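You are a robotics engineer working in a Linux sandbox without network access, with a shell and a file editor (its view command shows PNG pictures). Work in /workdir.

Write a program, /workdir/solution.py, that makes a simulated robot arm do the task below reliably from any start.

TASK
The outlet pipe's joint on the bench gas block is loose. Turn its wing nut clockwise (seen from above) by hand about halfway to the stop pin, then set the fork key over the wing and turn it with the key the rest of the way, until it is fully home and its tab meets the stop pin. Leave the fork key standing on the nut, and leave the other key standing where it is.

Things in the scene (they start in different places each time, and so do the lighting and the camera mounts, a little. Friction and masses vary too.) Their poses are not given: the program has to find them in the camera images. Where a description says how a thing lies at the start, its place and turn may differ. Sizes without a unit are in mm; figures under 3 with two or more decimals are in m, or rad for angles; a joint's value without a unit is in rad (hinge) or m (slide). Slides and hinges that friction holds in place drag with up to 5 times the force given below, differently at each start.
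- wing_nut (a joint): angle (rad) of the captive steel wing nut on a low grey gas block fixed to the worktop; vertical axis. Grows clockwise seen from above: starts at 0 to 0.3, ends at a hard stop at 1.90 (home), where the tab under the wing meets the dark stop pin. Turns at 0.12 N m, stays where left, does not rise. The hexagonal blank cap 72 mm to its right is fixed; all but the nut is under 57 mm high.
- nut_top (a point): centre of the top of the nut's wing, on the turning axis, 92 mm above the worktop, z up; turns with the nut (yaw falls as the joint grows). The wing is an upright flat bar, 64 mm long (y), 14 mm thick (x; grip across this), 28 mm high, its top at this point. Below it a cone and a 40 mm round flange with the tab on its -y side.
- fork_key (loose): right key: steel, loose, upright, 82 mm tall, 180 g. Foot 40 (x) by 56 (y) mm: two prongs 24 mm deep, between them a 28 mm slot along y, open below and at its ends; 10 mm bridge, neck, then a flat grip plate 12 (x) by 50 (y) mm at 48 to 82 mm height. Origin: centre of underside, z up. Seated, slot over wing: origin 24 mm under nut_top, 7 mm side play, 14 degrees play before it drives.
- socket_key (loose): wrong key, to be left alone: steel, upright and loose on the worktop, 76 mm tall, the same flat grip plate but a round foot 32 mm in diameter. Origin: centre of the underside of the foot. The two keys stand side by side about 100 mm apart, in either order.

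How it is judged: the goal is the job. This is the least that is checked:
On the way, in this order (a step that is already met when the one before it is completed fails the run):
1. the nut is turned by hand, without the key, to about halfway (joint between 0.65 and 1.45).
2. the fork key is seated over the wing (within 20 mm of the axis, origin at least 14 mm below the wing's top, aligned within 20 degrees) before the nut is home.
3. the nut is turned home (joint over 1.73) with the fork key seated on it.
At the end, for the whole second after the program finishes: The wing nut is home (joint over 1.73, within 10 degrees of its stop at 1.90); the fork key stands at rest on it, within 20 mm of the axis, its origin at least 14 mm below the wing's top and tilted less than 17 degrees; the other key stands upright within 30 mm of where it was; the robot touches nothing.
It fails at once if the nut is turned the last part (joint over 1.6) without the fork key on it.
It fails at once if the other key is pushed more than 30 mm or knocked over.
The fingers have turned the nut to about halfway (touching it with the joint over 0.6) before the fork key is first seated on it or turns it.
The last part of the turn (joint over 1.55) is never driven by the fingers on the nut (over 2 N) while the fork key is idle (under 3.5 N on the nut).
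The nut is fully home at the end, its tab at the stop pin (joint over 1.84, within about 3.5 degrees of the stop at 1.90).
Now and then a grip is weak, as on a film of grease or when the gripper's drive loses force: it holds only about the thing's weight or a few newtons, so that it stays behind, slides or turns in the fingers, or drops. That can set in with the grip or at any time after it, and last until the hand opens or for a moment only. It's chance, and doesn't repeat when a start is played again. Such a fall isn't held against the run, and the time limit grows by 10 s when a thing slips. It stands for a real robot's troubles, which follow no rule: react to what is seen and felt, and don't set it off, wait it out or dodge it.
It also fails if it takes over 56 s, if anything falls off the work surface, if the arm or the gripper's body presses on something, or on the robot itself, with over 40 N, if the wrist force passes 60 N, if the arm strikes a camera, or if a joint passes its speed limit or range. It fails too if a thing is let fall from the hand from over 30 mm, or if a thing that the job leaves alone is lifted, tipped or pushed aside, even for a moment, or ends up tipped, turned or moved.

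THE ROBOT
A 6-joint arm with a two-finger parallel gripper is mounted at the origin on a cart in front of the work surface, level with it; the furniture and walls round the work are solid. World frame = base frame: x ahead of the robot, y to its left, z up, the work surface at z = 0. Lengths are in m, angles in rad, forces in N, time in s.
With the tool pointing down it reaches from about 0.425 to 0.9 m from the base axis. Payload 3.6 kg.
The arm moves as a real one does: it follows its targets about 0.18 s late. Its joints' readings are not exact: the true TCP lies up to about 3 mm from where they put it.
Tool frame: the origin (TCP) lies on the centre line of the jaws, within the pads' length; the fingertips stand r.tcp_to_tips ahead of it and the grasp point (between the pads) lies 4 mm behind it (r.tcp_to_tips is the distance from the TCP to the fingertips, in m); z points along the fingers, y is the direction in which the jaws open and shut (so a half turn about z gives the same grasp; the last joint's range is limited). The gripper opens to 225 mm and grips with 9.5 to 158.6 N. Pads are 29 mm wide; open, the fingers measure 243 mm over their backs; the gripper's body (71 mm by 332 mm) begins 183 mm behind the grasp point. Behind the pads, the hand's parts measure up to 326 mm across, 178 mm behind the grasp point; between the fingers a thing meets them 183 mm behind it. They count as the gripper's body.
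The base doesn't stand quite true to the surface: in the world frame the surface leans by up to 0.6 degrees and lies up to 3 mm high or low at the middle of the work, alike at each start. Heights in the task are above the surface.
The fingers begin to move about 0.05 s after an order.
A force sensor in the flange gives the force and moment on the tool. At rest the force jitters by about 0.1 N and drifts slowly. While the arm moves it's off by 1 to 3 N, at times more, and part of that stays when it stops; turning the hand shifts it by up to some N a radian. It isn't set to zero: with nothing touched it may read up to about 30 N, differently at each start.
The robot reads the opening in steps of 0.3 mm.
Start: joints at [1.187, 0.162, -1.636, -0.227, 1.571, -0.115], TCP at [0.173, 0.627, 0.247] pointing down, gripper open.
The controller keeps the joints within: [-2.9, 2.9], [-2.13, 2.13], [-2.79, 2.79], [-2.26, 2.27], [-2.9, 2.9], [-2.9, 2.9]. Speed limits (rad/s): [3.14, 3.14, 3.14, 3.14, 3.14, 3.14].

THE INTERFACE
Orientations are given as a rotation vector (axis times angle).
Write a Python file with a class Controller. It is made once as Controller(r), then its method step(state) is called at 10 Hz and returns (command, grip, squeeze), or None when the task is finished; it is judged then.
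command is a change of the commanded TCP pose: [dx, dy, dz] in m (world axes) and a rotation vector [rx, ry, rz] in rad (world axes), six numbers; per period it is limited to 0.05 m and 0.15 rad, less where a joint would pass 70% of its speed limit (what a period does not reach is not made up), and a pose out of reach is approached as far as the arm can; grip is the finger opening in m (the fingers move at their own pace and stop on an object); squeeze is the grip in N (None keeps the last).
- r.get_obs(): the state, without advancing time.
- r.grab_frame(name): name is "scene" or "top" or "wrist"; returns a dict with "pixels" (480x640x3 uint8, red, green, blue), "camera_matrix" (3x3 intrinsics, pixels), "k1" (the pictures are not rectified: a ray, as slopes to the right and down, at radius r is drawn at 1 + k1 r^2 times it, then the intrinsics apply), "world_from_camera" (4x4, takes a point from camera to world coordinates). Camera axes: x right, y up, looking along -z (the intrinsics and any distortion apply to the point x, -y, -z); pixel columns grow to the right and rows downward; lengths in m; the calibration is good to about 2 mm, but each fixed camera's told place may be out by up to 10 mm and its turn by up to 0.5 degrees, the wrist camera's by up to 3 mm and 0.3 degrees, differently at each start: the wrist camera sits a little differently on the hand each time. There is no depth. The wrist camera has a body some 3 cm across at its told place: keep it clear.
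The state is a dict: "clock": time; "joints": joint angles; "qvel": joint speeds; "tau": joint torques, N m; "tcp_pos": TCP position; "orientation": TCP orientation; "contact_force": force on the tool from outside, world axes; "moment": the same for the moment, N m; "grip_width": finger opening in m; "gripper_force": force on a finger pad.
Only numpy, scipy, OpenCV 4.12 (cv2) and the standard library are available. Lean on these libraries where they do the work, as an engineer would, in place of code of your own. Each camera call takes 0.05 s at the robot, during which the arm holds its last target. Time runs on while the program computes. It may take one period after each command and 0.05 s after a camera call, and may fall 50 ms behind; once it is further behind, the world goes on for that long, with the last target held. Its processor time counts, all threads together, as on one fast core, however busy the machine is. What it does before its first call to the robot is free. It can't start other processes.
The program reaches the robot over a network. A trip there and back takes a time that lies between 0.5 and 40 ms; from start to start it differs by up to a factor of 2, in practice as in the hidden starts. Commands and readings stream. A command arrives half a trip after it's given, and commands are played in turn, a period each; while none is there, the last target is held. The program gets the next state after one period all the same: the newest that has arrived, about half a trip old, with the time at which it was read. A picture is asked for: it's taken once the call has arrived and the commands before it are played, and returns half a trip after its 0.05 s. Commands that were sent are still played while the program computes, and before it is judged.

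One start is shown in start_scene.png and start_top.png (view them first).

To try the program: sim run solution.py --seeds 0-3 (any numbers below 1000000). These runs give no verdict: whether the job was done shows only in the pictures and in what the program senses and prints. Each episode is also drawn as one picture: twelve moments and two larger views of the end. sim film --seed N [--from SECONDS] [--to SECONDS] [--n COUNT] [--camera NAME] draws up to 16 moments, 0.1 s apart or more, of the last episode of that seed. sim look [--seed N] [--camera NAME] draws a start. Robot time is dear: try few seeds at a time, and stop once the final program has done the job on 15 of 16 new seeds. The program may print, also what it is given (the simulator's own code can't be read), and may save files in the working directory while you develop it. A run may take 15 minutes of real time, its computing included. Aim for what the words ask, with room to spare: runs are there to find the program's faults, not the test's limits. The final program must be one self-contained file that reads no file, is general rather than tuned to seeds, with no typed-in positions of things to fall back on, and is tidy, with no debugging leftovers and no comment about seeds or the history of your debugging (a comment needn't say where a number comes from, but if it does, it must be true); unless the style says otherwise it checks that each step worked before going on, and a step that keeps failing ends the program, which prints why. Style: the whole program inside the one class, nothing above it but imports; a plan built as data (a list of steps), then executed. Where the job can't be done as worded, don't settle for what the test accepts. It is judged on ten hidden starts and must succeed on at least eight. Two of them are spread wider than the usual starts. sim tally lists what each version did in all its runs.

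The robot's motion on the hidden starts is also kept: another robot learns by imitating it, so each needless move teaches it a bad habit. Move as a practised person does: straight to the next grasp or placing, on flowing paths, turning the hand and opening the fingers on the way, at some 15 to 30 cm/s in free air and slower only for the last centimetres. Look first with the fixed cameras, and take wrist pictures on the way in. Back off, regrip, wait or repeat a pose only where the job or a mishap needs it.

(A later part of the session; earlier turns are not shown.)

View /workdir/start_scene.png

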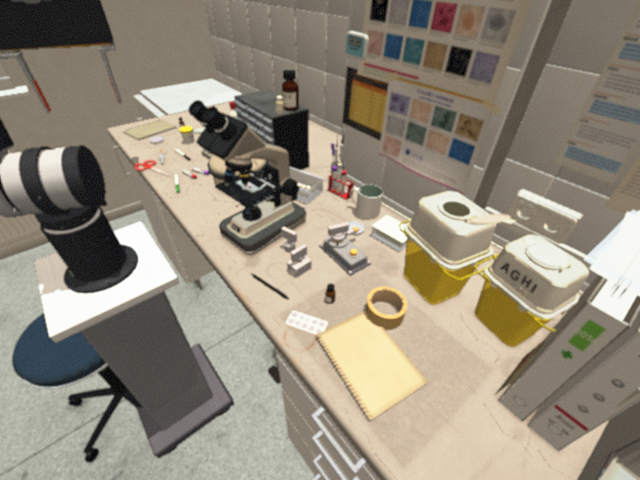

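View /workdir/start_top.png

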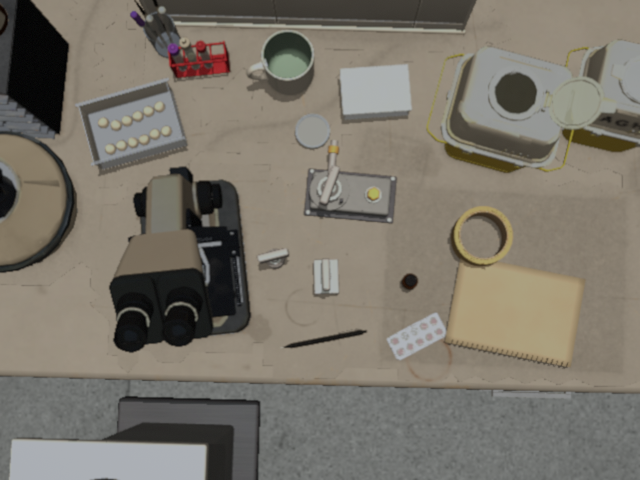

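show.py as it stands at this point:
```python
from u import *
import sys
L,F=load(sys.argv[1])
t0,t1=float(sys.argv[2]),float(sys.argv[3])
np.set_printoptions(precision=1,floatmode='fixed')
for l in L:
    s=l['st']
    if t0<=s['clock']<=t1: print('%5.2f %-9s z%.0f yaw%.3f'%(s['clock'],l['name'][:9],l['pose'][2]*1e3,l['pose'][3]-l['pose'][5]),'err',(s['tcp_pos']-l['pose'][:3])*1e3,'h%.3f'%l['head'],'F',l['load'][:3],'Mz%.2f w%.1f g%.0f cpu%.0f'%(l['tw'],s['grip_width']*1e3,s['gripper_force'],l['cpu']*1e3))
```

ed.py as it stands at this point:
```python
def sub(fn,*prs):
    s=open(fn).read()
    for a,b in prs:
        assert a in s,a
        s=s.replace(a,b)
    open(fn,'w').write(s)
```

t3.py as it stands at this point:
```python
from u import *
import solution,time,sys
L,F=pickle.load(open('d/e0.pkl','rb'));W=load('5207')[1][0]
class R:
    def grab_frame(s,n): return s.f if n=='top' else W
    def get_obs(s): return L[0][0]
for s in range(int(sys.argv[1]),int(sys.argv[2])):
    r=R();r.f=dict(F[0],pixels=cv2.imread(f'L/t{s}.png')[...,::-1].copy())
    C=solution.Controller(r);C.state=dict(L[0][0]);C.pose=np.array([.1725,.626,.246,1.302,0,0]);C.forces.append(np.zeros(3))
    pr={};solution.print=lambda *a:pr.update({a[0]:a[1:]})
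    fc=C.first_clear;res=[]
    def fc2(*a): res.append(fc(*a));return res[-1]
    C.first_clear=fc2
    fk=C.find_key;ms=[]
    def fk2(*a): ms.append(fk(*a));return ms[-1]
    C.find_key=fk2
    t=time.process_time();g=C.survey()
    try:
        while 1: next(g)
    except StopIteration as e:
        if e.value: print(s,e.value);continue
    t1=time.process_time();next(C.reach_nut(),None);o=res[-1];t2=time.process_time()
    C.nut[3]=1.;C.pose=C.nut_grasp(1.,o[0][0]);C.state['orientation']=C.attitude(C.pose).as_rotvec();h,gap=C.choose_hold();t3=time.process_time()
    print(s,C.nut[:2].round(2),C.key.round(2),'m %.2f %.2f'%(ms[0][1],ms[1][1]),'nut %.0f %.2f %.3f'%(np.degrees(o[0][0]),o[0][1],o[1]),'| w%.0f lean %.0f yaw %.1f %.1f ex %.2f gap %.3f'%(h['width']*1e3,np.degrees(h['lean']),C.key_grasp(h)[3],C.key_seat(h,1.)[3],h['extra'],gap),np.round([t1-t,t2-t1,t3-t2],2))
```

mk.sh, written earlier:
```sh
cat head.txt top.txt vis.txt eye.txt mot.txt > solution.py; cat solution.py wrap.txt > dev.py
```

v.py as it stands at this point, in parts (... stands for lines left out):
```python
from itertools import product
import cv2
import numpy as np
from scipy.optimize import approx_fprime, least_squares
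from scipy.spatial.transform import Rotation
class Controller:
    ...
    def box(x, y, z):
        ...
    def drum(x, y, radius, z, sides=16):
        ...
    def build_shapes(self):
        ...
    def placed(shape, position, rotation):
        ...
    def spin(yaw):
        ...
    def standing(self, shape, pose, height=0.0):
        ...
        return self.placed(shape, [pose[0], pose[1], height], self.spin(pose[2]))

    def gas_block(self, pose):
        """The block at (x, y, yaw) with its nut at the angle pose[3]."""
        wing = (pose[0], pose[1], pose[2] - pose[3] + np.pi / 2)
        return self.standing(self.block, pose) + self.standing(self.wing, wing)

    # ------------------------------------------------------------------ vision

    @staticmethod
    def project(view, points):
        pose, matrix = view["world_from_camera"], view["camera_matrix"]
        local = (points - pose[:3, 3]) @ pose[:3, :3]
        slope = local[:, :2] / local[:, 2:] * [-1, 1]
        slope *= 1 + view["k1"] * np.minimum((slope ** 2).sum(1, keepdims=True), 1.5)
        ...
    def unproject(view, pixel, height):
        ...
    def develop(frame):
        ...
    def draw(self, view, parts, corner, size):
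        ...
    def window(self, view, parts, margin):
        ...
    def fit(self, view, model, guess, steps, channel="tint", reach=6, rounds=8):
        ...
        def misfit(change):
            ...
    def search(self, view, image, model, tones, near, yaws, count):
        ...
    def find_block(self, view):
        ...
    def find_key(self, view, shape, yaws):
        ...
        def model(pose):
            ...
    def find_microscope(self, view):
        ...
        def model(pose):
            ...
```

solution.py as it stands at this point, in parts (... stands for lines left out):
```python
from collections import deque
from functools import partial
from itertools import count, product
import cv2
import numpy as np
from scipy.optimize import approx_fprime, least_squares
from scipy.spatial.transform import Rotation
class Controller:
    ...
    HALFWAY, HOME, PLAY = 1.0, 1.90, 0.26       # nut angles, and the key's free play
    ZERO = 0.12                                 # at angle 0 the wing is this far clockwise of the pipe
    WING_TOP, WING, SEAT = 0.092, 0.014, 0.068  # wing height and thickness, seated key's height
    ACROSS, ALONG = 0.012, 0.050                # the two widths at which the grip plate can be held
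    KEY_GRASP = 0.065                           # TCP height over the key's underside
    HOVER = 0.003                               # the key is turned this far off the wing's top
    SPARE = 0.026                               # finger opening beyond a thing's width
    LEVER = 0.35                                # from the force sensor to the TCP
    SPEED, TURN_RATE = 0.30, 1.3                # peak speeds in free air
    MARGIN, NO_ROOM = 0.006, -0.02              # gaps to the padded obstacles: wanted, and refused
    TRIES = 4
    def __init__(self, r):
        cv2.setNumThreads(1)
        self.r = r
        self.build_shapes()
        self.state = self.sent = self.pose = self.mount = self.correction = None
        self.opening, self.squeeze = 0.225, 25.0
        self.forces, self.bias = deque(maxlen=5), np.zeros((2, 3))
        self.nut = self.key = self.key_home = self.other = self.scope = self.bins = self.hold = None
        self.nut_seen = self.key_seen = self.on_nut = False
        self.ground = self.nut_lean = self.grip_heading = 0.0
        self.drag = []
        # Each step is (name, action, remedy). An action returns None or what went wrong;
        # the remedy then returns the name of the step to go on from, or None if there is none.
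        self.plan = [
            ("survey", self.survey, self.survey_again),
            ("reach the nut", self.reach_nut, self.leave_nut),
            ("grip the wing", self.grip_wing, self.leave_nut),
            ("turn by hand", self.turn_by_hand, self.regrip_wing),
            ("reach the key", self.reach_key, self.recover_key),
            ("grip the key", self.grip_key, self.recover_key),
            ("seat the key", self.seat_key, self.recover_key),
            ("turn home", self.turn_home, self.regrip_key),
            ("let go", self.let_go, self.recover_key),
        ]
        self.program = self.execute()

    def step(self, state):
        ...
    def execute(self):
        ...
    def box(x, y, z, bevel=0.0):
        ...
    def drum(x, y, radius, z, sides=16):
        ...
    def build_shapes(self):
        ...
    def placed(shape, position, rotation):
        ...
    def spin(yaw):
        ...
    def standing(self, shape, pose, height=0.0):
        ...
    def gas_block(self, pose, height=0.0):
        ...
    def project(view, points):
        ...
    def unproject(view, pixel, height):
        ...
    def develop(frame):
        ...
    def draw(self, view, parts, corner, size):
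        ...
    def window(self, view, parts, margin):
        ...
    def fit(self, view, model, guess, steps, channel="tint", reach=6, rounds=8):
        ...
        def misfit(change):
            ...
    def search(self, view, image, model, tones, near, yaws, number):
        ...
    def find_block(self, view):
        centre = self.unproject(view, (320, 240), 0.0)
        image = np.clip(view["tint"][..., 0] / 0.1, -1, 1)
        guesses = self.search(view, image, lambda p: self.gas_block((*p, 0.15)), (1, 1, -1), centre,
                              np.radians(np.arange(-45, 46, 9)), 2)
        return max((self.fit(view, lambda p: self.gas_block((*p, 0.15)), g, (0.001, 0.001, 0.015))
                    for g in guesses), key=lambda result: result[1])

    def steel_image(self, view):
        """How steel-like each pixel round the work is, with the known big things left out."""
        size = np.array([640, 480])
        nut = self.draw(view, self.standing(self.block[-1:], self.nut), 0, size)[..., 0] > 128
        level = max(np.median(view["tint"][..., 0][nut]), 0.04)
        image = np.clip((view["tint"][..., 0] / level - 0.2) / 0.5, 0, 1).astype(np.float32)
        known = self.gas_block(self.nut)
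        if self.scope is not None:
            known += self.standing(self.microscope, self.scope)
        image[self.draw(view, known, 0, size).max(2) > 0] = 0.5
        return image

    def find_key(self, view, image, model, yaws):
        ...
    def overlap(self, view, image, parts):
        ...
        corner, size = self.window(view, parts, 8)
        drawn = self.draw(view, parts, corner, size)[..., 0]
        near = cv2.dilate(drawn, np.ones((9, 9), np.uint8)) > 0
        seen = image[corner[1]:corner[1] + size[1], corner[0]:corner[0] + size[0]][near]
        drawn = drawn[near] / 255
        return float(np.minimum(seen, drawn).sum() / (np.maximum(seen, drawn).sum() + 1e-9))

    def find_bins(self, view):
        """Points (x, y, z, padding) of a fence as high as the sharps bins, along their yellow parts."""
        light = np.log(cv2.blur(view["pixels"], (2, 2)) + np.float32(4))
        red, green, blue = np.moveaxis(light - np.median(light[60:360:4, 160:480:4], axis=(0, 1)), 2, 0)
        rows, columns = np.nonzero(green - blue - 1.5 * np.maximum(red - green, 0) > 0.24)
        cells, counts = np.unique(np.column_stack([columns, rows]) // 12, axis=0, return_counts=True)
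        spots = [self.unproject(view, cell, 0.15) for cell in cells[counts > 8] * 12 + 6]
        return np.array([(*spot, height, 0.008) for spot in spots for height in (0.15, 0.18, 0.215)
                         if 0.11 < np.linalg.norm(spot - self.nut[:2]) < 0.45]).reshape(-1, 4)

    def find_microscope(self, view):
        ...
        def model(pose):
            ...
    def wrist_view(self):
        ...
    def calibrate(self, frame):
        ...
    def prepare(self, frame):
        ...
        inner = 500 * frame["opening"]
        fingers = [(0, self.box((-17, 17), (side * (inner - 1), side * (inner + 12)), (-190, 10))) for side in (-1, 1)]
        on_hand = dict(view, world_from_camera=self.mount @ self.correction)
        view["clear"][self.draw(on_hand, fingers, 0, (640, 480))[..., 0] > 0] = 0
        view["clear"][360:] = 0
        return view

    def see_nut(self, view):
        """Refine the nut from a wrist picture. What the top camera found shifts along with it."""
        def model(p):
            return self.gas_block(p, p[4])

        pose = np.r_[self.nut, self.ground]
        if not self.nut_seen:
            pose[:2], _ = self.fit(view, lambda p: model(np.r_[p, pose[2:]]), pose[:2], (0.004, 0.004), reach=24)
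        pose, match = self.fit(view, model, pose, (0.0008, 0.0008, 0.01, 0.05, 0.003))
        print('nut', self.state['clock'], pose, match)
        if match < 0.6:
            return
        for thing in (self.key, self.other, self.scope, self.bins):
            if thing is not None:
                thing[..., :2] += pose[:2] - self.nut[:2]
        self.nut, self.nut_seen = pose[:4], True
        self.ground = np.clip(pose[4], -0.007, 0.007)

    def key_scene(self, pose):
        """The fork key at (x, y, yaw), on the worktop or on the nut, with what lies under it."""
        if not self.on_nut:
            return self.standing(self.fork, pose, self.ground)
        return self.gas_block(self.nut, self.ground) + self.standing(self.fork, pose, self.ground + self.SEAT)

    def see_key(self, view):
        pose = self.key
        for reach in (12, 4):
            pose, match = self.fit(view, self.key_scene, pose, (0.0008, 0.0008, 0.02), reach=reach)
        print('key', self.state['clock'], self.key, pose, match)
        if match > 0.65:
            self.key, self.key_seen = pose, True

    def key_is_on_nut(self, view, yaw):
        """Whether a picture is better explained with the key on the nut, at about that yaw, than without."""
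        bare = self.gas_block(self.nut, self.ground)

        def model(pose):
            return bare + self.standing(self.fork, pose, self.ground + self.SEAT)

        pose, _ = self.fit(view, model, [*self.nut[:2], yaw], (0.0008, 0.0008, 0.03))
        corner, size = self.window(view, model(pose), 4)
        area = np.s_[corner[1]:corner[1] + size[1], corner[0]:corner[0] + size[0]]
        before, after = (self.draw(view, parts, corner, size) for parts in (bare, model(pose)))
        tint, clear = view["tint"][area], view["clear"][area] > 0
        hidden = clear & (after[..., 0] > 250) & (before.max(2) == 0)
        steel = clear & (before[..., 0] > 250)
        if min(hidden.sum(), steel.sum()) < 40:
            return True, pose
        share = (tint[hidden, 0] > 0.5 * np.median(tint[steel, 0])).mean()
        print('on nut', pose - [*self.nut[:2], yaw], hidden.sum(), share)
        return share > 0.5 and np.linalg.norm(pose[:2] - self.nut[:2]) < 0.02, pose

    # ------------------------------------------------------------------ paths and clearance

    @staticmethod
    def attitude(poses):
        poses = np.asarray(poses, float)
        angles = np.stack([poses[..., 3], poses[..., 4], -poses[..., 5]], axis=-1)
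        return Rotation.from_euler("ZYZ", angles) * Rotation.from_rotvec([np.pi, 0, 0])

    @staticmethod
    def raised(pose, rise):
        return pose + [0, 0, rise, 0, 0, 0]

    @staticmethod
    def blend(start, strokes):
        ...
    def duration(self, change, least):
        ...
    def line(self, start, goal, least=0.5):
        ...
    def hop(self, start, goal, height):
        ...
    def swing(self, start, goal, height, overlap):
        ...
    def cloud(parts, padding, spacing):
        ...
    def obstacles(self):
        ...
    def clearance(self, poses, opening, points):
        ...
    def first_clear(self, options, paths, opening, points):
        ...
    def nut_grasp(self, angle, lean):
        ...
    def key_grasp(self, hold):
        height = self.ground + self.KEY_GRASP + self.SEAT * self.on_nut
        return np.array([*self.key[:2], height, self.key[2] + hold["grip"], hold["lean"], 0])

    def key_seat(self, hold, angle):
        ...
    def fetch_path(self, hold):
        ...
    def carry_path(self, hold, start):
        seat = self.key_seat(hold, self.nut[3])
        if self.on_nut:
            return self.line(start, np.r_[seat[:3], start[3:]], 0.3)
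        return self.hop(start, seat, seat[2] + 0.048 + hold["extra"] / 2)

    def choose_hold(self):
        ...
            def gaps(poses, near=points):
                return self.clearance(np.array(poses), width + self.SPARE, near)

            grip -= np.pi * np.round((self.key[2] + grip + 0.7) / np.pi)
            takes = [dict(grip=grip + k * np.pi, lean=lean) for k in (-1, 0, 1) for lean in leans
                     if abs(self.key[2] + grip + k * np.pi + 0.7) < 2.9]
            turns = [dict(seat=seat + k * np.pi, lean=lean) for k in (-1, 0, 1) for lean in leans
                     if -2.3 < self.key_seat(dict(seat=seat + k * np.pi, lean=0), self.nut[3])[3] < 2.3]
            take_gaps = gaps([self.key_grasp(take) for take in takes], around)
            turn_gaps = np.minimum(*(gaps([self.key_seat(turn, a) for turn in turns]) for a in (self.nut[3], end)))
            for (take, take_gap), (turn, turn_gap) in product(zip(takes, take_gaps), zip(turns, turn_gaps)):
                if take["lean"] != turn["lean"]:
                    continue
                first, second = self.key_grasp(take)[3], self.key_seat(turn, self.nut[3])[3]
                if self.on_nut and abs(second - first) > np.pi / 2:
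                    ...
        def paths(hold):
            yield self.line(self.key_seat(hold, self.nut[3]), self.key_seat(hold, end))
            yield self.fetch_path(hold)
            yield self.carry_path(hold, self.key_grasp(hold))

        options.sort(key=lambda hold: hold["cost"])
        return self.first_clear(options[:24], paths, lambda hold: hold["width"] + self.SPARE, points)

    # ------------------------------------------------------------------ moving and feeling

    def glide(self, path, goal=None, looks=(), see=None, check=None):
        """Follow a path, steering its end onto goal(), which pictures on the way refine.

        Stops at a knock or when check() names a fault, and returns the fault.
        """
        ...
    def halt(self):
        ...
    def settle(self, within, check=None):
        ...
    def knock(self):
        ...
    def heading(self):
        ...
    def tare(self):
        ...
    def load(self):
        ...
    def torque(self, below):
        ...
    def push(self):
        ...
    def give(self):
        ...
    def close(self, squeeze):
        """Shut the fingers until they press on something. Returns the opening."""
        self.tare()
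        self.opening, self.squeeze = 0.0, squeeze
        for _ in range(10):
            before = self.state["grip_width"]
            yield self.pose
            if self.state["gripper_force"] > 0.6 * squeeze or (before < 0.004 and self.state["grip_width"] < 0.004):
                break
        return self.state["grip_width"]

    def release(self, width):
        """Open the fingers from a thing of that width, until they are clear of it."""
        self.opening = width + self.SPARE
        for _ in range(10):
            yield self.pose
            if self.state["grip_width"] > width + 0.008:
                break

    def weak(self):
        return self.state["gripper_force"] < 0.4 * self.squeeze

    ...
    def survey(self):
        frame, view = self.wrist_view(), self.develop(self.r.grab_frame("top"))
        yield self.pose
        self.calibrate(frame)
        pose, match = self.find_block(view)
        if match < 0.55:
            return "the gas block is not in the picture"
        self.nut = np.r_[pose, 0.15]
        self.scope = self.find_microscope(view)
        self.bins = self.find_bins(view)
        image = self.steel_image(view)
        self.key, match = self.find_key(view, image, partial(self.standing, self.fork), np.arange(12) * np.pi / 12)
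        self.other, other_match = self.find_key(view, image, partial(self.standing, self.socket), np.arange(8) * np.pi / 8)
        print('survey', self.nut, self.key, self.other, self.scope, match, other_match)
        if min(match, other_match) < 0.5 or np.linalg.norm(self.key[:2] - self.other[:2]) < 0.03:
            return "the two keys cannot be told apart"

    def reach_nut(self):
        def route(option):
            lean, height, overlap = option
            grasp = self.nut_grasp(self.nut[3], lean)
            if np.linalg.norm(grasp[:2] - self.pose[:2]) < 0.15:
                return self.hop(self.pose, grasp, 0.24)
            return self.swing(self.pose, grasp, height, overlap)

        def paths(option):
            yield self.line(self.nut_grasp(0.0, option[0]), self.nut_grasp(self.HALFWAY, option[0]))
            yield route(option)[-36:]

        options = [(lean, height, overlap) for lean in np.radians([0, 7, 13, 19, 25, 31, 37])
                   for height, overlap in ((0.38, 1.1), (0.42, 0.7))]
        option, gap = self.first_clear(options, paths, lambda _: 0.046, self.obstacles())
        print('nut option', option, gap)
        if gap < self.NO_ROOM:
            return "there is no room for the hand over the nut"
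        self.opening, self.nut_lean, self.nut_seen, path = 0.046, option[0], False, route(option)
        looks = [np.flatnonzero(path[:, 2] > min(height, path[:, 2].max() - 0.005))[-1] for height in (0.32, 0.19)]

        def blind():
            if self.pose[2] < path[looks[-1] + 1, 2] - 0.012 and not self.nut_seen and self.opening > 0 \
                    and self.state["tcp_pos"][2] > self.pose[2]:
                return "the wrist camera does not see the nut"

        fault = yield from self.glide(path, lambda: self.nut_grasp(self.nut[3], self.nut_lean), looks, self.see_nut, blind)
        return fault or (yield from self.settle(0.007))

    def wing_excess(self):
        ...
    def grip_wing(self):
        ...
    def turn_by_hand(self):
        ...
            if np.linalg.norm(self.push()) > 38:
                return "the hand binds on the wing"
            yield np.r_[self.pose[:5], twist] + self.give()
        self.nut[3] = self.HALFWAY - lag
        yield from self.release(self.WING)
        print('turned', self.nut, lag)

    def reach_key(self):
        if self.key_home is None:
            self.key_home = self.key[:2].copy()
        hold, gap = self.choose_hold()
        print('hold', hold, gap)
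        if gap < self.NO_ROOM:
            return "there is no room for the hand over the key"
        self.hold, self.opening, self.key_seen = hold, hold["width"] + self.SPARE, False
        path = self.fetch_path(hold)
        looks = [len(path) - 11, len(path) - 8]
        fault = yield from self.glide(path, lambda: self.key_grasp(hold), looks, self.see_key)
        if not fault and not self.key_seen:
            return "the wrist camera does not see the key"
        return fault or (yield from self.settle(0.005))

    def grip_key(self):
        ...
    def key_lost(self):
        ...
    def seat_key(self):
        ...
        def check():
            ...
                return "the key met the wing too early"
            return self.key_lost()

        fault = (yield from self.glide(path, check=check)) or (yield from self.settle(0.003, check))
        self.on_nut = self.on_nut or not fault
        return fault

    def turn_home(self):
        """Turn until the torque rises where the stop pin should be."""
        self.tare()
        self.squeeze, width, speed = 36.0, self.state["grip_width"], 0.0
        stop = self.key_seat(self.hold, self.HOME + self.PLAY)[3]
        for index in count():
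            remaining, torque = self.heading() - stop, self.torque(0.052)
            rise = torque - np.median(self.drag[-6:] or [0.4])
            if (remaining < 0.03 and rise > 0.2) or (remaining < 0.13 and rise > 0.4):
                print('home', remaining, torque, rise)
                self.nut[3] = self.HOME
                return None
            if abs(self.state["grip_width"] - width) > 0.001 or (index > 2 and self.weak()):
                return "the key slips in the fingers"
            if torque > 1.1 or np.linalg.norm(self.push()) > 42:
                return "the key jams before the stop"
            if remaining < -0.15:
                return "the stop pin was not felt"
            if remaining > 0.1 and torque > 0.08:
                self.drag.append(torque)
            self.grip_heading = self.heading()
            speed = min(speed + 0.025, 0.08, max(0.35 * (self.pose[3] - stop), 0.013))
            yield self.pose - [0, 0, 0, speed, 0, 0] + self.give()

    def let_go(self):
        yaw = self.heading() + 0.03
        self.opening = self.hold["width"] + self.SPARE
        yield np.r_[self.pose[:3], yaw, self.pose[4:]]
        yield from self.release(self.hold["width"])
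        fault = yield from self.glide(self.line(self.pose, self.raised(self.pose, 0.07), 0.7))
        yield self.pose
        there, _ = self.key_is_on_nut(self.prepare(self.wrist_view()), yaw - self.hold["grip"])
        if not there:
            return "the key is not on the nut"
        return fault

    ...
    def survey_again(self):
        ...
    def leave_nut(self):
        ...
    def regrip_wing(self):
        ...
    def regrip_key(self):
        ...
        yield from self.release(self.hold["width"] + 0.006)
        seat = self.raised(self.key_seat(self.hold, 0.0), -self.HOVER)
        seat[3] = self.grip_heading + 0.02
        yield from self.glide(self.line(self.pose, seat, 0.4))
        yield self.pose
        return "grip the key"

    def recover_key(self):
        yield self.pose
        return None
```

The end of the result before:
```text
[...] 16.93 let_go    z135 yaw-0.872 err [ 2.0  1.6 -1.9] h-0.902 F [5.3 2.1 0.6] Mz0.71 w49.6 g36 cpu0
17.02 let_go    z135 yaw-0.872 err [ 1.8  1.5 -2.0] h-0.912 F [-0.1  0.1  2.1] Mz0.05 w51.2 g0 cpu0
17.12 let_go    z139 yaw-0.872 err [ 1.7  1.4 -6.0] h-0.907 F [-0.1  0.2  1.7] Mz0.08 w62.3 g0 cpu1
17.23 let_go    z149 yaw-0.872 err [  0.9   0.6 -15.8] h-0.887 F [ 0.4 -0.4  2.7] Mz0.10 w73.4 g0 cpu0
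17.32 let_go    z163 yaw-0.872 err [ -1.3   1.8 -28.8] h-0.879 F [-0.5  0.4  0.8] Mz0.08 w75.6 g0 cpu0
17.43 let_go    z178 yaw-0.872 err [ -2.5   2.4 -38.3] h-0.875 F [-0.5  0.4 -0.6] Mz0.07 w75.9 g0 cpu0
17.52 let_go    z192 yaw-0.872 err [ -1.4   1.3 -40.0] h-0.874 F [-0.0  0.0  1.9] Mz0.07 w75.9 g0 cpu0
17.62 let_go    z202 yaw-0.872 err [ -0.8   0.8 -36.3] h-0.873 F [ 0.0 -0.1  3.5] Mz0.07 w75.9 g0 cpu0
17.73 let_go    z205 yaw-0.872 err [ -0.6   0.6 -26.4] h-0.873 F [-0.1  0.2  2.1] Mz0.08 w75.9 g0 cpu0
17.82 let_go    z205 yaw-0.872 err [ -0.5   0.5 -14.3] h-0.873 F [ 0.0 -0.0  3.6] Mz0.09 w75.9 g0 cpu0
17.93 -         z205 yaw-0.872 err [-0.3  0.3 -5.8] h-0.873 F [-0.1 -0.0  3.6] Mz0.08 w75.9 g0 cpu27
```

```bash
cd /workdir; python show.py 3761 10.6 30; sim film --seed 4 --from 10.8 --to 12.4 --n 12 --camera wrist
```

View /workdir/pics/part_4_0.png

```text
10.63 reach_key z62 yaw-1.285 err [ 0.6  0.5 14.3] h-1.287 F [ 1.1 -4.5 -3.4] Mz0.15 w37.9 g0 cpu0
10.73 reach_key z62 yaw-1.285 err [0.5 0.5 7.3] h-1.287 F [ 1.1 -4.6 -3.4] Mz0.16 w37.9 g0 cpu0
10.83 grip_key  z62 yaw-1.285 err [0.5 0.6 3.2] h-1.287 F [-0.0 -0.0 -0.0] Mz-0.00 w37.9 g0 cpu0
10.93 grip_key  z62 yaw-1.285 err [0.5 0.5 1.5] h-1.286 F [ 0.0 -0.0  0.3] Mz-0.02 w36.6 g0 cpu0
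11.03 grip_key  z62 yaw-1.285 err [0.6 0.4 1.0] h-1.286 F [ 0.1 -0.2  0.8] Mz-0.03 w25.5 g0 cpu0
11.13 grip_key  z62 yaw-1.285 err [0.6 0.4 0.8] h-1.286 F [-0.5 -0.7  0.9] Mz-0.00 w12.5 g0 cpu0
11.23 seat_key  z68 yaw-1.285 err [ 0.6  0.4 -5.8] h-1.286 F [-0.2 -0.2  2.2] Mz-0.04 w11.9 g16 cpu0
11.33 seat_key  z85 yaw-1.285 err [  0.6   0.4 -22.8] h-1.286 F [-0.2 -0.4  1.8] Mz-0.02 w11.9 g16 cpu0
11.43 seat_key  z108 yaw-1.285 err [  0.0   0.9 -46.0] h-1.286 F [ 0.4 -0.8 -0.1] Mz-0.00 w11.9 g6 cpu0
11.53 seat_key  z134 yaw-1.285 err [ -2.4   3.9 -64.5] h-1.286 F [-0.5  2.6 -4.7] Mz0.05 w11.9 g6 cpu0
11.63 seat_key  z157 yaw-1.286 err [ -8.3   1.6 -70.6] h-1.286 F [-0.5  0.8 -2.2] Mz0.02 w11.6 g5 cpu0
11.73 seat_key  z129 yaw-1.286 err [  0.0   0.0 -20.7] h-1.286 F [-0.3  1.0 -1.4] Mz0.00 w1.7 g0 cpu0
11.83 seat_key  z108 yaw-1.286 err [ 1.3 -1.8 21.8] h-1.286 F [ 0.8 -2.5  6.2] Mz-0.01 w0.6 g0 cpu0
11.93 recover_k z108 yaw-1.286 err [ 1.4 -2.1 25.8] h-1.286 F [ 0.9 -2.7  6.1] Mz0.01 w0.6 g0 cpu0
12.03 -         z108 yaw-1.286 err [ 0.8 -1.1 16.2] h-1.286 F [ 0.2 -0.3  0.8] Mz0.02 w0.6 g0 cpu0
picture: /workdir/pics/part_1_4.png
```

```text
The path /workdir/pics/part_4_0.png does not exist. Please provide a valid path.
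```

View /workdir/pics/part_1_4.png

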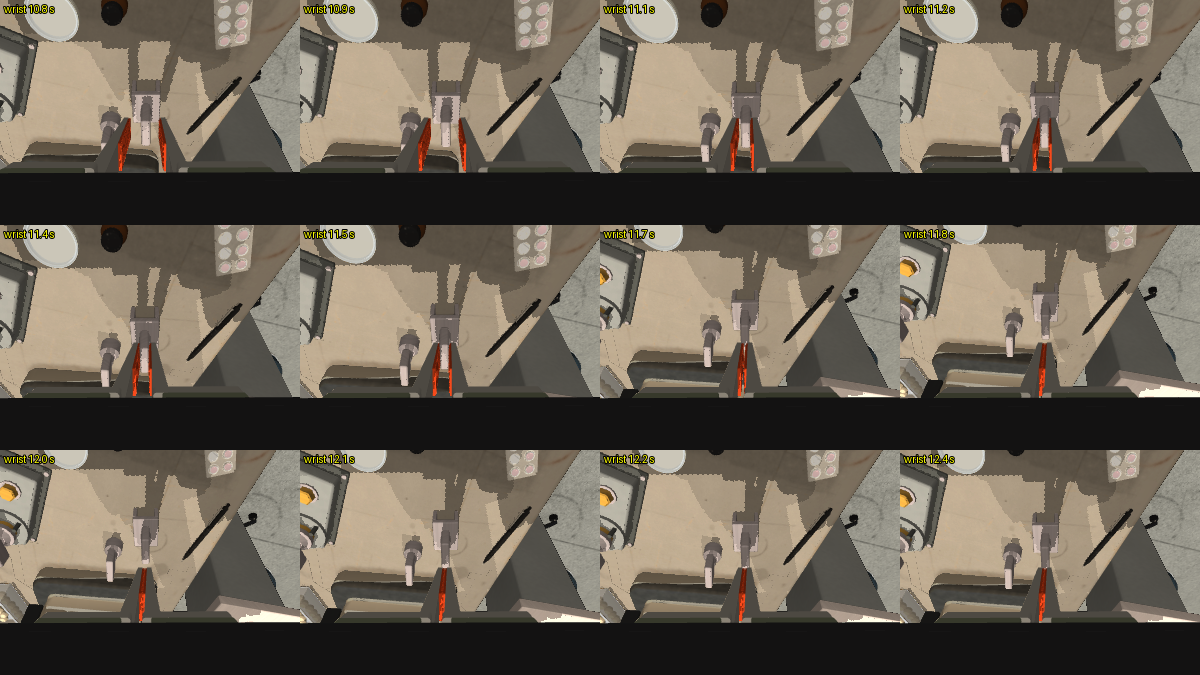

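```bash
cd /workdir; python - <<'E'
from ed import sub
def cut(fn,a,b,new):
    s=open(fn).read();i=s.index(a);j=s.index(b,i) if b else len(s)
    open(fn,'w').write(s[:i]+new+s[j:])
sub('top.txt',("        self.nut_seen = self.key_seen = self.on_nut = False\n","        self.nut_seen, self.rest = False, \"standing\"\n"),
("self.ground = self.nut_lean =","self.ground = self.steel = self.nut_lean ="),
('''            ("reach the key", self''','''            ("stand the key up if it has fallen", self.stand_key_up, self.recover_key),
            ("reach the key", self'''),
("    TRIES = 4",'''    # How a fallen key lies: (tilt from upright, turn about its own axis, width across its plate).
    LYING = {"on its side": (1.84, 0.0, ALONG), "on its end": (1.63, np.pi / 2, ACROSS)}
    LYING_GRASP = 0.060                         # where along a fallen key it is taken
    TRIES = 4'''))
sub('vis.txt',('''    # ------------------------------------------------------------------ vision
''','''    def fork_at(self, rest, pose):
        """The fork key at (x, y, yaw) in one of its ways of resting.

        A fallen key's pose gives the point where it is taken and the direction of its top.
        """
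        if rest not in self.LYING:
            return self.standing(self.fork, pose, self.ground + self.SEAT * (rest == "seated"))
        tilt, turn, _ = self.LYING[rest]
        fallen = Rotation.from_euler("YZ", [tilt, turn]).as_matrix()
        parts = self.placed(self.fork, -fallen[:, 2] * self.LYING_GRASP, fallen)
        return self.standing(parts, pose, self.ground - min(part[:, 2].min() for _, part in parts))

    # ------------------------------------------------------------------ vision
'''))
cut('vis.txt','    def steel_image','    def find_bins','''    def steel_tint(self, view):
        """The steel's tint in a picture, read off the nut."""
        nut = self.draw(view, self.standing(self.block[-1:], self.nut), 0, (640, 480))[..., 0] > 128
        return max(np.median(view["tint"][..., 0][nut]), 0.04)

    def steel_image(self, view, known):
        """How steel-like each pixel is, from 0 to 1; a half on the hand and on the things already known."""
        image = np.clip((view["tint"][..., 0] / self.steel - 0.2) / 0.5, 0, 1).astype(np.float32)
        known = known + self.gas_block(self.nut)
        if self.scope is not None:
            known += self.standing(self.microscope, self.scope)
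        image[(self.draw(view, known, 0, (640, 480)).max(2) > 0) | (view["clear"] == 0)] = 0.5
        return image

    def find_key(self, view, image, model, near, yaws):
        """Pose and match of the best likeness of a key in the steel image, within reach of the nut."""
        fits = []
        for guess in self.search(view, image, model, (1, 1, 1), near, yaws, 5):
            if np.linalg.norm(guess[:2] - self.nut[:2]) < 0.35:
                pose = guess
                for reach in (8, 4):
                    pose, _ = self.fit(view, model, pose, (0.001, 0.001, 0.04), reach=reach)
                match = self.overlap(view, image, model(pose))
                if match > self.overlap(view, image, self.standing(self.dish, pose)):
                    fits.append((pose, match))
        return max(fits, key=lambda result: result[1], default=(None, 0.0))

    def overlap(self, view, image, parts):
        """Intersection over union of a steel thing's outline and the steel seen at and round it."""
        corner, size = self.window(view, parts, 8)
        drawn = self.draw(view, parts, corner, size)[..., 0] / 255
        seen = image[corner[1]:corner[1] + size[1], corner[0]:corner[0] + size[0]]
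        used = (cv2.dilate(drawn, np.ones((9, 9), np.uint8)) > 0) & (seen != 0.5)
        if drawn[used].sum() <= 0.6 * drawn.sum():
            return 0.0
        return float(np.minimum(seen, drawn)[used].sum() / np.maximum(seen, drawn)[used].sum())

''')
cut('eye.txt','    def see_nut',None,'''    def see_nut(self, view):
        """Refine the nut from a wrist picture. What the top camera found shifts along with it."""
        def model(p):
            return self.gas_block(p, p[4])

        pose = np.r_[self.nut, self.ground]
        if not self.nut_seen:
            pose[:2], _ = self.fit(view, lambda p: model(np.r_[p, pose[2:]]), pose[:2], (0.004, 0.004), reach=24)
        pose, match = self.fit(view, model, pose, (0.0008, 0.0008, 0.01, 0.05, 0.003))
        print('nut', self.state['clock'], pose, match)
        if match < 0.6:
            return False
        for thing in (self.key, self.key_home, self.other, self.scope, self.bins):
            if thing is not None:
                thing[..., :2] += pose[:2] - self.nut[:2]
        self.nut, self.nut_seen = np.r_[pose[:3], np.clip(pose[3], 0.0, max(0.3, self.nut[3]))], True
        self.ground, self.steel = np.clip(pose[4], -0.006, 0.007), self.steel_tint(view)
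        return True

    def see_key(self, view):
        """Refine the key from a wrist picture. Returns whether it is about where it should be."""
        under = self.gas_block(self.nut, self.ground) if self.rest == "seated" else []
        pose = self.key
        for reach in (12, 4):
            pose, match = self.fit(view, lambda p: under + self.fork_at(self.rest, p), pose,
                                   (0.0008, 0.0008, 0.02), reach=reach)
        print('key', self.state['clock'], self.rest, self.key, pose, match)
        if match > 0.65:
            self.key = pose
        return match > 0.65

    def see_key_on_nut(self, view, yaw):
        """Pose of a key on the nut, and the share of steel where it would hide the worktop (None if nowhere)."""
        bare = self.gas_block(self.nut, self.ground)
        pose, _ = self.fit(view, lambda p: bare + self.fork_at("seated", p), [*self.nut[:2], yaw], (0.0008, 0.0008, 0.03))
        block, key = (self.draw(view, parts, 0, (640, 480)).max(2) for parts in (bare, self.fork_at("seated", pose)))
        telling = (key > 250) & (block == 0) & (view["clear"] > 0)
        if telling.sum() < 40:
            return pose, None
        print('on nut', pose - [*self.nut[:2], yaw], telling.sum(), (view["tint"][telling, 0] > 0.5 * self.steel).mean())
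        if np.linalg.norm(pose[:2] - self.nut[:2]) > 0.02:
            return pose, 0.0
        return pose, (view["tint"][telling, 0] > 0.5 * self.steel).mean()

    def see_lost_key(self, view, near):
        """Search a wrist picture for the key, however it rests. Returns whether it was found."""
        image, finds = self.steel_image(view, self.standing(self.socket, self.other)), []
        for rest in ("standing", *self.LYING):
            yaws = np.arange(12 if rest == "standing" else 24) * np.pi / 12
            finds.append((rest, *self.find_key(view, image, partial(self.fork_at, rest), near, yaws)))
        print('finds', finds)
        rest, pose, match = max(finds, key=lambda find: find[2])
        if match < 0.8:
            rest = "seated"
            pose, share = self.see_key_on_nut(view, self.nut[2] - self.ZERO - self.nut[3] + np.pi / 2)
            if share is None or share < 0.85:
                return False
        self.rest, self.key = rest, pose
        return True

''')
sub('mot.txt',('self.SEAT * self.on_nut','self.SEAT * (self.rest == "seated")'),('        if self.on_nut:\n','        if self.rest == "seated":\n'),('if self.on_nut and abs','if self.rest == "seated" and abs'))
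cut('mot.txt','    # ------------------------------------------------------------------ moving','    def knock','''    def fallen_grasp(self, move):
        """The hand on the fallen key's plate, leaning towards the key's top."""
        plate = self.fork_at(self.rest, self.key)[-1][1]
        lean = abs(move["lean"])
        height = max(plate[:, 2].mean(), self.ground + 0.005 + 0.008 * np.cos(lean) + 0.0145 * np.sin(lean))
        return np.array([*self.key[:2], height, self.key[2] + move["grip"], move["lean"], 0])

    def choose_righting(self):
        """A clear way to stand the fallen key up, or else to lay it where that can be done, and its gap."""
        tilt, _, width = self.LYING[self.rest]
        points = np.vstack([self.obstacles(), self.cloud(self.gas_block(self.nut), 0.003, 0.015)])
        spots, yaws = (self.key_home, self.key[:2]), np.arange(-3.3, 2.0, 0.35)
        grips = [(k * np.pi, 1 - 2 * (k % 2)) for k in range(-4, 3) if abs(self.key[2] + k * np.pi + 0.7) < 2.9]

        def gaps(poses):
            return self.clearance(np.array(poses), width + self.SPARE, points)

        def paths(move):
            grasp = self.fallen_grasp(move)
            yield self.hop(self.pose, grasp, move["height"])
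            yield self.hop(grasp, move["place"], move["height"])

        def best(moves):
            room = np.minimum(gaps([self.fallen_grasp(m) for m in moves]), gaps([m["place"] for m in moves]))
            for move, gap in zip(moves, room):
                swing = abs(move["place"][3] - self.key[2] - move["grip"])
                move["cost"] += 0.2 * swing + 300 * max(self.MARGIN - gap, 0)
            moves.sort(key=lambda move: move["cost"])
            options = [dict(move, height=height) for move in moves[:10] for height in (0.17, 0.27)]
            return self.first_clear(options, paths, lambda _: width + self.SPARE, points)

        upright = [dict(grip=grip, lean=sign * lean, upright=True, cost=abs(lean - tilt / 2) + index,
                        place=np.array([*spot, self.ground + self.LYING_GRASP, yaw, sign * (lean - tilt), 0]))
                   for (grip, sign), lean, (index, spot), yaw
                   in product(grips, tilt / 2 + np.array([-0.15, 0, 0.15]), enumerate(spots), yaws)]
        move, gap = best(upright)
        if gap >= 0:
            return move, gap
        turned = []
        for (grip, sign), lean, (index, spot) in product(grips, (0.0, 0.3, -0.3), enumerate(spots)):
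            height = self.fallen_grasp(dict(grip=grip, lean=lean))[2]
            next_gaps = gaps([[*spot, 0.025, yaw, sign * tilt / 2, 0] for yaw in yaws])
            turned += [dict(grip=grip, lean=lean, upright=False, cost=abs(lean) + index - 60 * min(room, 0.04),
                            place=np.array([*spot, height, yaw, lean, 0])) for yaw, room in zip(yaws, next_gaps)]
        return best(turned)

    # ------------------------------------------------------------------ moving and feeling

    def glide(self, path, goal=None, looks=(), see=None, check=None):
        """Follow a path, steering its end onto goal(), which see() refines from pictures on the way.

        Stops, and returns the fault, at a knock, if no picture shows the goal, or if check() names one.
        """
        offset, frame, seen = np.zeros(6), None, False
        for index, pose in enumerate(path):
            fault = check and check()
            if fault:
                return fault
            if frame is not None:
                seen = see(self.prepare(frame)) or seen
                if not seen and index > max(looks):
                    fault = "the wrist camera does not see it"
            if index > 5 and self.knock() > 18:
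                fault = "the hand knocked against something"
            if fault:
                yield from self.halt()
                return fault
            frame = self.wrist_view() if index in looks else None
            if goal:
                offset += (goal() - path[-1] - offset) * max(0.35, 1 / (len(path) - index))
            yield pose + offset

    def halt(self):
        """Take the target back to where the hand is."""
        position = np.array(self.state["tcp_pos"])
        for _ in range(2):
            yield np.r_[self.pose[:3] + np.clip(position - self.pose[:3], -0.028, 0.028), self.pose[3:]]

    def settle(self, within, check=None):
        """Hold the target until the arm has caught up; returns a fault if it does not."""
        for _ in range(12):
            fault = check and check()
            if fault or np.linalg.norm(self.state["tcp_pos"] - self.pose[:3]) < within:
                return fault
            yield self.pose
        if np.linalg.norm(self.state["tcp_pos"] - self.pose[:3]) > 0.006:
            return "the hand did not arrive"

    def fetch(self, path, goal):
        """Follow a path down to the key, looking at it on the way."""
        fault = yield from self.glide(path, goal, (len(path) - 11, len(path) - 8), self.see_key)
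        return fault or (yield from self.settle(0.005))

    def set_down(self, path, width):
        """Carry the key along a path, on down until it touches, and let go. Returns a fault, if any."""
        def check():
            return self.key_lost(width) or (self.touching(path[-1, 2] + 0.04) and "touch")

        fault = yield from self.glide(path, check=check)
        if not fault:
            creep = [self.raised(path[-1], -0.0015 * k) for k in range(1, 12)]
            fault = yield from self.glide(creep, check=check)
        if fault == "touch":
            yield from self.halt()
        elif fault:
            return fault
        yield from self.release(width)

    def touching(self, below):
        """Whether the hand, on its way down under a height, is being pushed up."""
        return self.pose[2] < self.state["tcp_pos"][2] < below and self.forces[-1][2] - self.forces[0][2] > 9

    def key_lost(self, width):
        if self.state["grip_width"] < width - 0.004:
            return "the key slipped from the fingers"

''')
sub('mot.txt',('''        for _ in range(10):
            before = self.state["grip_width"]
            yield self.pose
            if self.state["gripper_force"] > 0.6 * squeeze or (before < 0.004 and self.state["grip_width"] < 0.004):
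''','''        for index in range(10):
            before = self.state["grip_width"]
            yield self.pose
            if not self.weak() or (index > 2 and before - self.state["grip_width"] < 0.0005):
'''),('< 0.4 * self.squeeze','< 0.6 * self.squeeze'))
cut('mot.txt','        image = self.steel_image(view)','        print(\'survey','''        self.steel = self.steel_tint(view)
        image, near = self.steel_image(view, []), self.nut[:2] - [0.1, 0]
        (self.key, match), (self.other, other_match) = (
            self.find_key(view, image, partial(self.standing, shape), near, np.arange(12) * np.pi / 12)
            for shape in (self.fork, self.socket))
''')
sub('mot.txt',('''            return "the two keys cannot be told apart"
''','''            return "the two keys cannot be told apart"
        self.key_home = self.key[:2].copy()
'''),('self.opening, self.nut_lean, self.nut_seen, path = 0.046, option[0], False, route(option)','self.opening, self.nut_lean, path = 0.046, option[0], route(option)'))
cut('mot.txt','\n        def blind','        return fault or (yield from self.settle(0.007))','''        fault = yield from self.glide(path, lambda: self.nut_grasp(self.nut[3], self.nut_lean), looks, self.see_nut)
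''')
cut('mot.txt','    def reach_key','    def turn_home','''    def stand_key_up(self):
        for _ in range(3):
            if self.rest not in self.LYING:
                return None
            _, turn, width = self.LYING[self.rest]
            move, gap = self.choose_righting()
            print('righting', move, gap)
            if gap < self.NO_ROOM:
                return "there is no room for the hand at the fallen key"
            self.opening = width + self.SPARE
            fault = yield from self.fetch(self.hop(self.pose, self.fallen_grasp(move), move["height"]),
                                          lambda: self.fallen_grasp(move))
            if fault:
                return fault
            if abs((yield from self.close(22.0)) - width) > 0.003 or self.weak():
                return "the fingers do not hold the fallen key"
            place = move["place"]
            fault = yield from self.set_down(self.hop(self.pose, self.raised(place, 0.008), move["height"]), width)
            if fault:
                return fault
            self.key = np.r_[place[:2], place[3] - move["grip"]]
            if move["upright"]:
                self.rest, self.key[2] = "standing", self.key[2] + turn
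        if self.rest in self.LYING:
            return "the key still lies on the bench"

    def reach_key(self):
        hold, gap = self.choose_hold()
        print('hold', hold, gap)
        if gap < self.NO_ROOM:
            return "there is no room for the hand over the key"
        self.hold, self.opening = hold, hold["width"] + self.SPARE
        return (yield from self.fetch(self.fetch_path(hold), lambda: self.key_grasp(hold)))

    def grip_key(self):
        width = yield from self.close(16.0)
        self.grip_heading = self.heading()
        if abs(width - self.hold["width"]) > 0.003:
            return "the fingers did not close on the grip plate"
        if self.weak():
            return "the grip is weak"

    def seat_key(self):
        start, path = self.pose, self.carry_path(self.hold, self.pose)

        def check():
            if self.touching(path[-1, 2] + 0.05) and self.state["tcp_pos"][2] > path[-1, 2] + 0.004:
                return "the key met the wing too early"
            if self.weak() and np.linalg.norm(self.pose[:2] - start[:2]) < 0.01:
                return "the grip has gone weak"
            return self.key_lost(self.hold["width"])

        fault = (yield from self.glide(path, check=check)) or (yield from self.settle(0.003, check))
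        if not fault and self.rest != "seated":
            self.rest = "seated"
            self.tare()
        return fault

''')
sub('mot.txt',('''        self.tare()
        self.squeeze, width''','''        self.squeeze, width'''),('''        there, _ = self.key_is_on_nut(self.prepare(self.wrist_view()), yaw - self.hold["grip"])
        if not there:
''','''        _, share = self.see_key_on_nut(self.prepare(self.wrist_view()), yaw - self.hold["seat"] + np.pi / 2)
        if share is not None and share < 0.5:
'''))
cut('mot.txt','    def recover_key',None,'''    def recover_key(self):
        """Put the key down if it is still held, then find out where and how it rests."""
        width = self.state["grip_width"]
        if self.opening == 0 and width > 0.008:
            yield from self.put_back(width)
        if np.linalg.norm(self.pose[:2] - self.key[:2]) < 0.03:
            self.opening = max(self.opening, 0.05)
            top = self.ground + self.KEY_GRASP + self.SEAT * (self.rest == "seated") + 0.085
            yield from self.glide(self.line(self.pose, self.raised(self.pose, max(top - self.pose[2], 0))))
            if self.rest == "standing" and self.see_key(self.prepare(self.wrist_view())):
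                return "reach the key"
        spot, points = self.pose[:2], self.obstacles()
        for turn in (0.0, 1.0, -2.0):
            yaw = np.clip(self.pose[3] + turn, -2.8, 1.4)
            views = [np.array([*(spot + share * (self.nut[:2] - spot)), height, yaw, 0, 0])
                     for share in (0, 0.5, 1) for height in (0.27, 0.33)]
            view, _ = self.first_clear(views, lambda v: [self.hop(self.pose, v, v[2])], lambda _: 0.11, points)
            self.opening = 0.11
            yield from self.glide(self.hop(self.pose, view, view[2])[:-7])
            if self.see_lost_key(self.prepare(self.wrist_view()), spot):
                return "stand the key up if it has fallen"
        print("The key is not in sight, or lies where it cannot be taken.")
        return None

    def put_back(self, width):
        """Let go of the key on the wing if it has gone over it, or else where it was taken."""
        over_nut = np.linalg.norm(self.pose[:2] - self.nut[:2]) < 0.015
        seated = self.ground + self.SEAT + self.KEY_GRASP
        if over_nut:
            yield from self.halt()
        if self.rest != "standing" or (over_nut and self.pose[2] < seated + 0.017):
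            yield from self.release(width)
            return
        grasp = self.key_grasp(self.hold)
        if np.linalg.norm(self.pose[:2] - grasp[:2]) > 0.02:
            yield from self.set_down(self.hop(self.pose, self.raised(grasp, 0.012), seated + 0.07), width)
        elif self.pose[2] > grasp[2] + 0.004:
            yield from self.set_down(self.line(self.pose, self.raised(grasp, 0.004)), width)
        else:
            yield from self.release(width)
''')
sub('wrap.txt',("s.on_nut","s.rest == 'seated'"),("        s._put(('l'","""        if out is not None and FAULT:
            out = s._fault(st, out)
        s._put(('l'"""),("_Base = Controller","_Base = Controller\nFAULT = None"))
open('wrap.txt','a').write('''    _n = 0
    def _fault(s, st, out):
        kind, step, at, span = FAULT
        if s._name() == step or s._n > at: s._n += 1
        if at < s._n <= at + span:
            if kind == 'open': return out[0], st['grip_width'] * 0 + s.hold['width'] + 0.003, out[2]
            if kind == 'wing': return out[0], 0.03, out[2]
        return out
''')
E
sh mk.sh; OPENBLAS_NUM_THREADS=1 python t3.py 100 160 | awk '{print $1,$(NF-22),$(NF-21),$(NF-20),$(NF-19),$(NF-18),$(NF-3),$(NF-2)}' | column -c 200
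sed "s/^FAULT = None/FAULT = ('open','seat_key',9,2)/" dev.py > devf.py; sim run devf.py --seeds 5-6
```

```text
seed 5: ran (21.42 s, 3.48 s of it while the program computed)
  peaks (forces smoothed over 0.04 s; joint_speed as a share of its limit): {'wrist_N': 6.57, 'joint_speed': 0.38}
  printed:
    LOG 2888
    pads [-0.0024 -0.0004 -0.0001] 0.9638388889487741
    survey [ 0.5795 -0.3442 -0.1178  0.15  ] [ 0.4699 -0.3488  2.6379] [ 0.3978 -0.4143  0.0369] [ 0.4534 -0.1353  0.1396] 0.9682398592658195 0.8732447979725528
    nut option (np.float64(0.12217304763960307), 0.38, 1.1) 0.03481259824408672
    nut 5.0417 [ 0.5797 -0.3432 -0.103   0.2941 -0.0028] 0.9441939193928469
    nut 5.8083 [ 0.5791 -0.3436 -0.1018  0.2996 -0.003 ] 0.9603401105667407
    turned [ 0.5791 -0.3436 -0.1018  1.    ] 0.0
    hold {'grip': np.float64(-4.71238898038469), 'lean': np.float64(0.17453292519943295), 'seat': 0.0, 'width': 0.012, 'extra': 0, 'cost': np.float64(1.1605105698041382)} 0.006323754410571862
    key 10.375 standing [ 0.4694 -0.3481  2.6379] [ 0.4693 -0.3484  2.6417] 0.9132243809315006
    key 10.7333 standing [ 0.4693 -0.3484  2.6417] [ 0.4693 -0.3484  2.6455] 0.9036722214511445
    13.1 s, seat the key: the key slipped from the fingers
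    finds [('standing', array([ 0.4846, -0.3443,  0.1945]), 0.840427112029982), ('on its side', array([ 0.4458, -0.3544,  3.4389]), 0.9581770211384343), ('on its end', None, 0.0)]
    righting {'grip': -6.283185307179586, 'lean': 0.3, 'upright': False, 'cost': np.float64(9.562300282645852), 'place': array([ 0.4694, -0.3481,  0.0139, -2.6   ,  0.3   ,  0.    ]), 'height': 0.17} -0.023799966690965943
    14.2 s, stand the key up if it has fallen: there is no room for the hand at the fallen key
    finds [('standing', array([ 0.4847, -0.3442,  0.2072]), 0.8498281499808378), ('on its side', array([ 0.4457, -0.3543,  3.4385]), 0.9564823545158385), ('on its end', None, 0.0)]
    righting {'grip': -6.283185307179586, 'lean': 0.3, 'upright': False, 'cost': np.float64(9.565420745188622), 'place': array([ 0.4694, -0.3481,  0.0139, -2.6   ,  0.3   ,  0.    ]), 'height': 0.17} -0.023810114439165822
    15.9 s, stand the key up if it has fallen: there is no room for the hand at the fallen key
    finds [('standing', array([ 0.4846, -0.3442,  0.183 ]), 0.8448851185888292), ('on its side', array([ 0.4457, -0.3543,  3.4401]), 0.9569928852647687), ('on its end', None, 0.0)]
    righting {'grip': -6.283185307179586, 'lean': 0.3, 'upright': False, 'cost': np.float64(9.546618919526878), 'place': array([ 0.4694, -0.3481,  0.0139, -2.6   ,  0.3   ,  0.    ]), 'height': 0.17} -0.023748464107206976
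    17.6 s, stand the key up if it has fallen: there is no room for the hand at the fallen key
    finds [('standing', array([ 0.4848, -0.3441,  0.2105]), 0.8532511047080693), ('on its side', array([ 0.4458, -0.3544,  3.4398]), 0.955264983268673), ('on its end', None, 0.0)]
    righting {'grip': -6.283185307179586, 'lean': 0.3, 'upright': False, 'cost': np.float64(9.550756706928633), 'place': array([ 0.4694, -0.3481,  0.0139, -2.6   ,  0.3   ,  0.    ]), 'height': 0.17} -0.023762092736950555
    19.2 s, stand the key up if it has fallen: there is no room for the hand at the fallen key
    Giving up at 'stand the key up if it has fallen': there is no room for the hand at the fallen key
seed 6: ran (27.9 s, 0.67 s of it while the program computed)
  peaks (forces smoothed over 0.04 s; joint_speed as a share of its limit): {'wrist_N': 8.32, 'joint_speed': 0.38}
  printed:
    LOG 2902
    pads [ 0.0002 -0.0007  0.0031] 0.964632219414568
    survey [ 0.6182 -0.2643 -0.0622  0.15  ] [ 0.4649 -0.32    1.5383] [ 0.4545 -0.409   0.4232] [ 0.4494 -0.137   0.1384] 0.9597583858165192 0.8538889331995603
    nut option (np.float64(0.12217304763960307), 0.38, 1.1) 0.03882225657565478
    nut 4.6833 [ 0.6166 -0.26   -0.0545  0.2675 -0.0035] 0.9353229841285008
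    nut 5.45 [ 0.6157 -0.2606 -0.0524  0.2969 -0.0038] 0.9467201552830579
    turned [ 0.6157 -0.2606 -0.0524  1.    ] 0.0
    hold {'grip': np.float64(-3.141592653589793), 'lean': np.float64(0.3141592653589793), 'seat': 1.5707963267948966, 'width': 0.05, 'extra': 0, 'cost': np.float64(2.6078294524524726)} 0.017235827673460435
    key 9.6083 standing [ 0.4625 -0.3163  1.5383] [ 0.4644 -0.3172  1.5561] 0.9187333820225063
    key 9.975 standing [ 0.4644 -0.3172  1.5561] [ 0.4642 -0.3165  1.5423] 0.942602063999132
    12.5 s, seat the key: the key slipped from the fingers
    finds [('standing', array([ 0.4747, -0.3093,  1.7147]), 0.9768556141128163), ('on its side', array([ 0.6857, -0.0641,  3.6036]), 0.6512391568164896), ('on its end', None, 0.0)]
    hold {'grip': np.float64(-3.141592653589793), 'lean': np.float64(0.3141592653589793), 'seat': 1.5707963267948966, 'width': 0.05, 'extra': 0, 'cost': np.float64(2.5840681206989)} 0.017235827673460435
    key 14.8583 standing [ 0.4747 -0.3093  1.7147] [ 0.4755 -0.3091  1.7178] 0.931507529125955
    key 15.225 standing [ 0.4755 -0.3091  1.7178] [ 0.4761 -0.3093  1.7135] 0.9332091598291429
    17.0 s, seat the key: the grip has gone weak
    key 17.625 standing [ 0.4761 -0.3093  1.7135] [ 0.4744 -0.3113  1.7057] 0.9187059285131961
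    hold {'grip': np.float64(-3.141592653589793), 'lean': np.float64(0.3141592653589793), 'seat': 1.5707963267948966, 'width': 0.05, 'extra': 0, 'cost': np.float64(2.4341291171560715)} 0.017235827673460435
    key 18.3083 standing [ 0.4744 -0.3113  1.7057] [ 0.4744 -0.3112  1.7101] 0.9191688050081597
    key 18.675 standing [ 0.4744 -0.3112  1.7101] [ 0.4743 -0.3112  1.7104] 0.9263273165720332
    home -0.003837062427343163 0.767171310242508 0.40780847030932255
    on nut [ 0.0039  0.0013 -0.0136] 2408 1.0
    Done: the nut is at its stop, with the fork key standing on it.
seed 5 drawn, picture: /workdir/pics/film_18_5.png
seed 6 drawn, picture: /workdir/pics/film_18_6.png
2 run
bash: column: command not found
```

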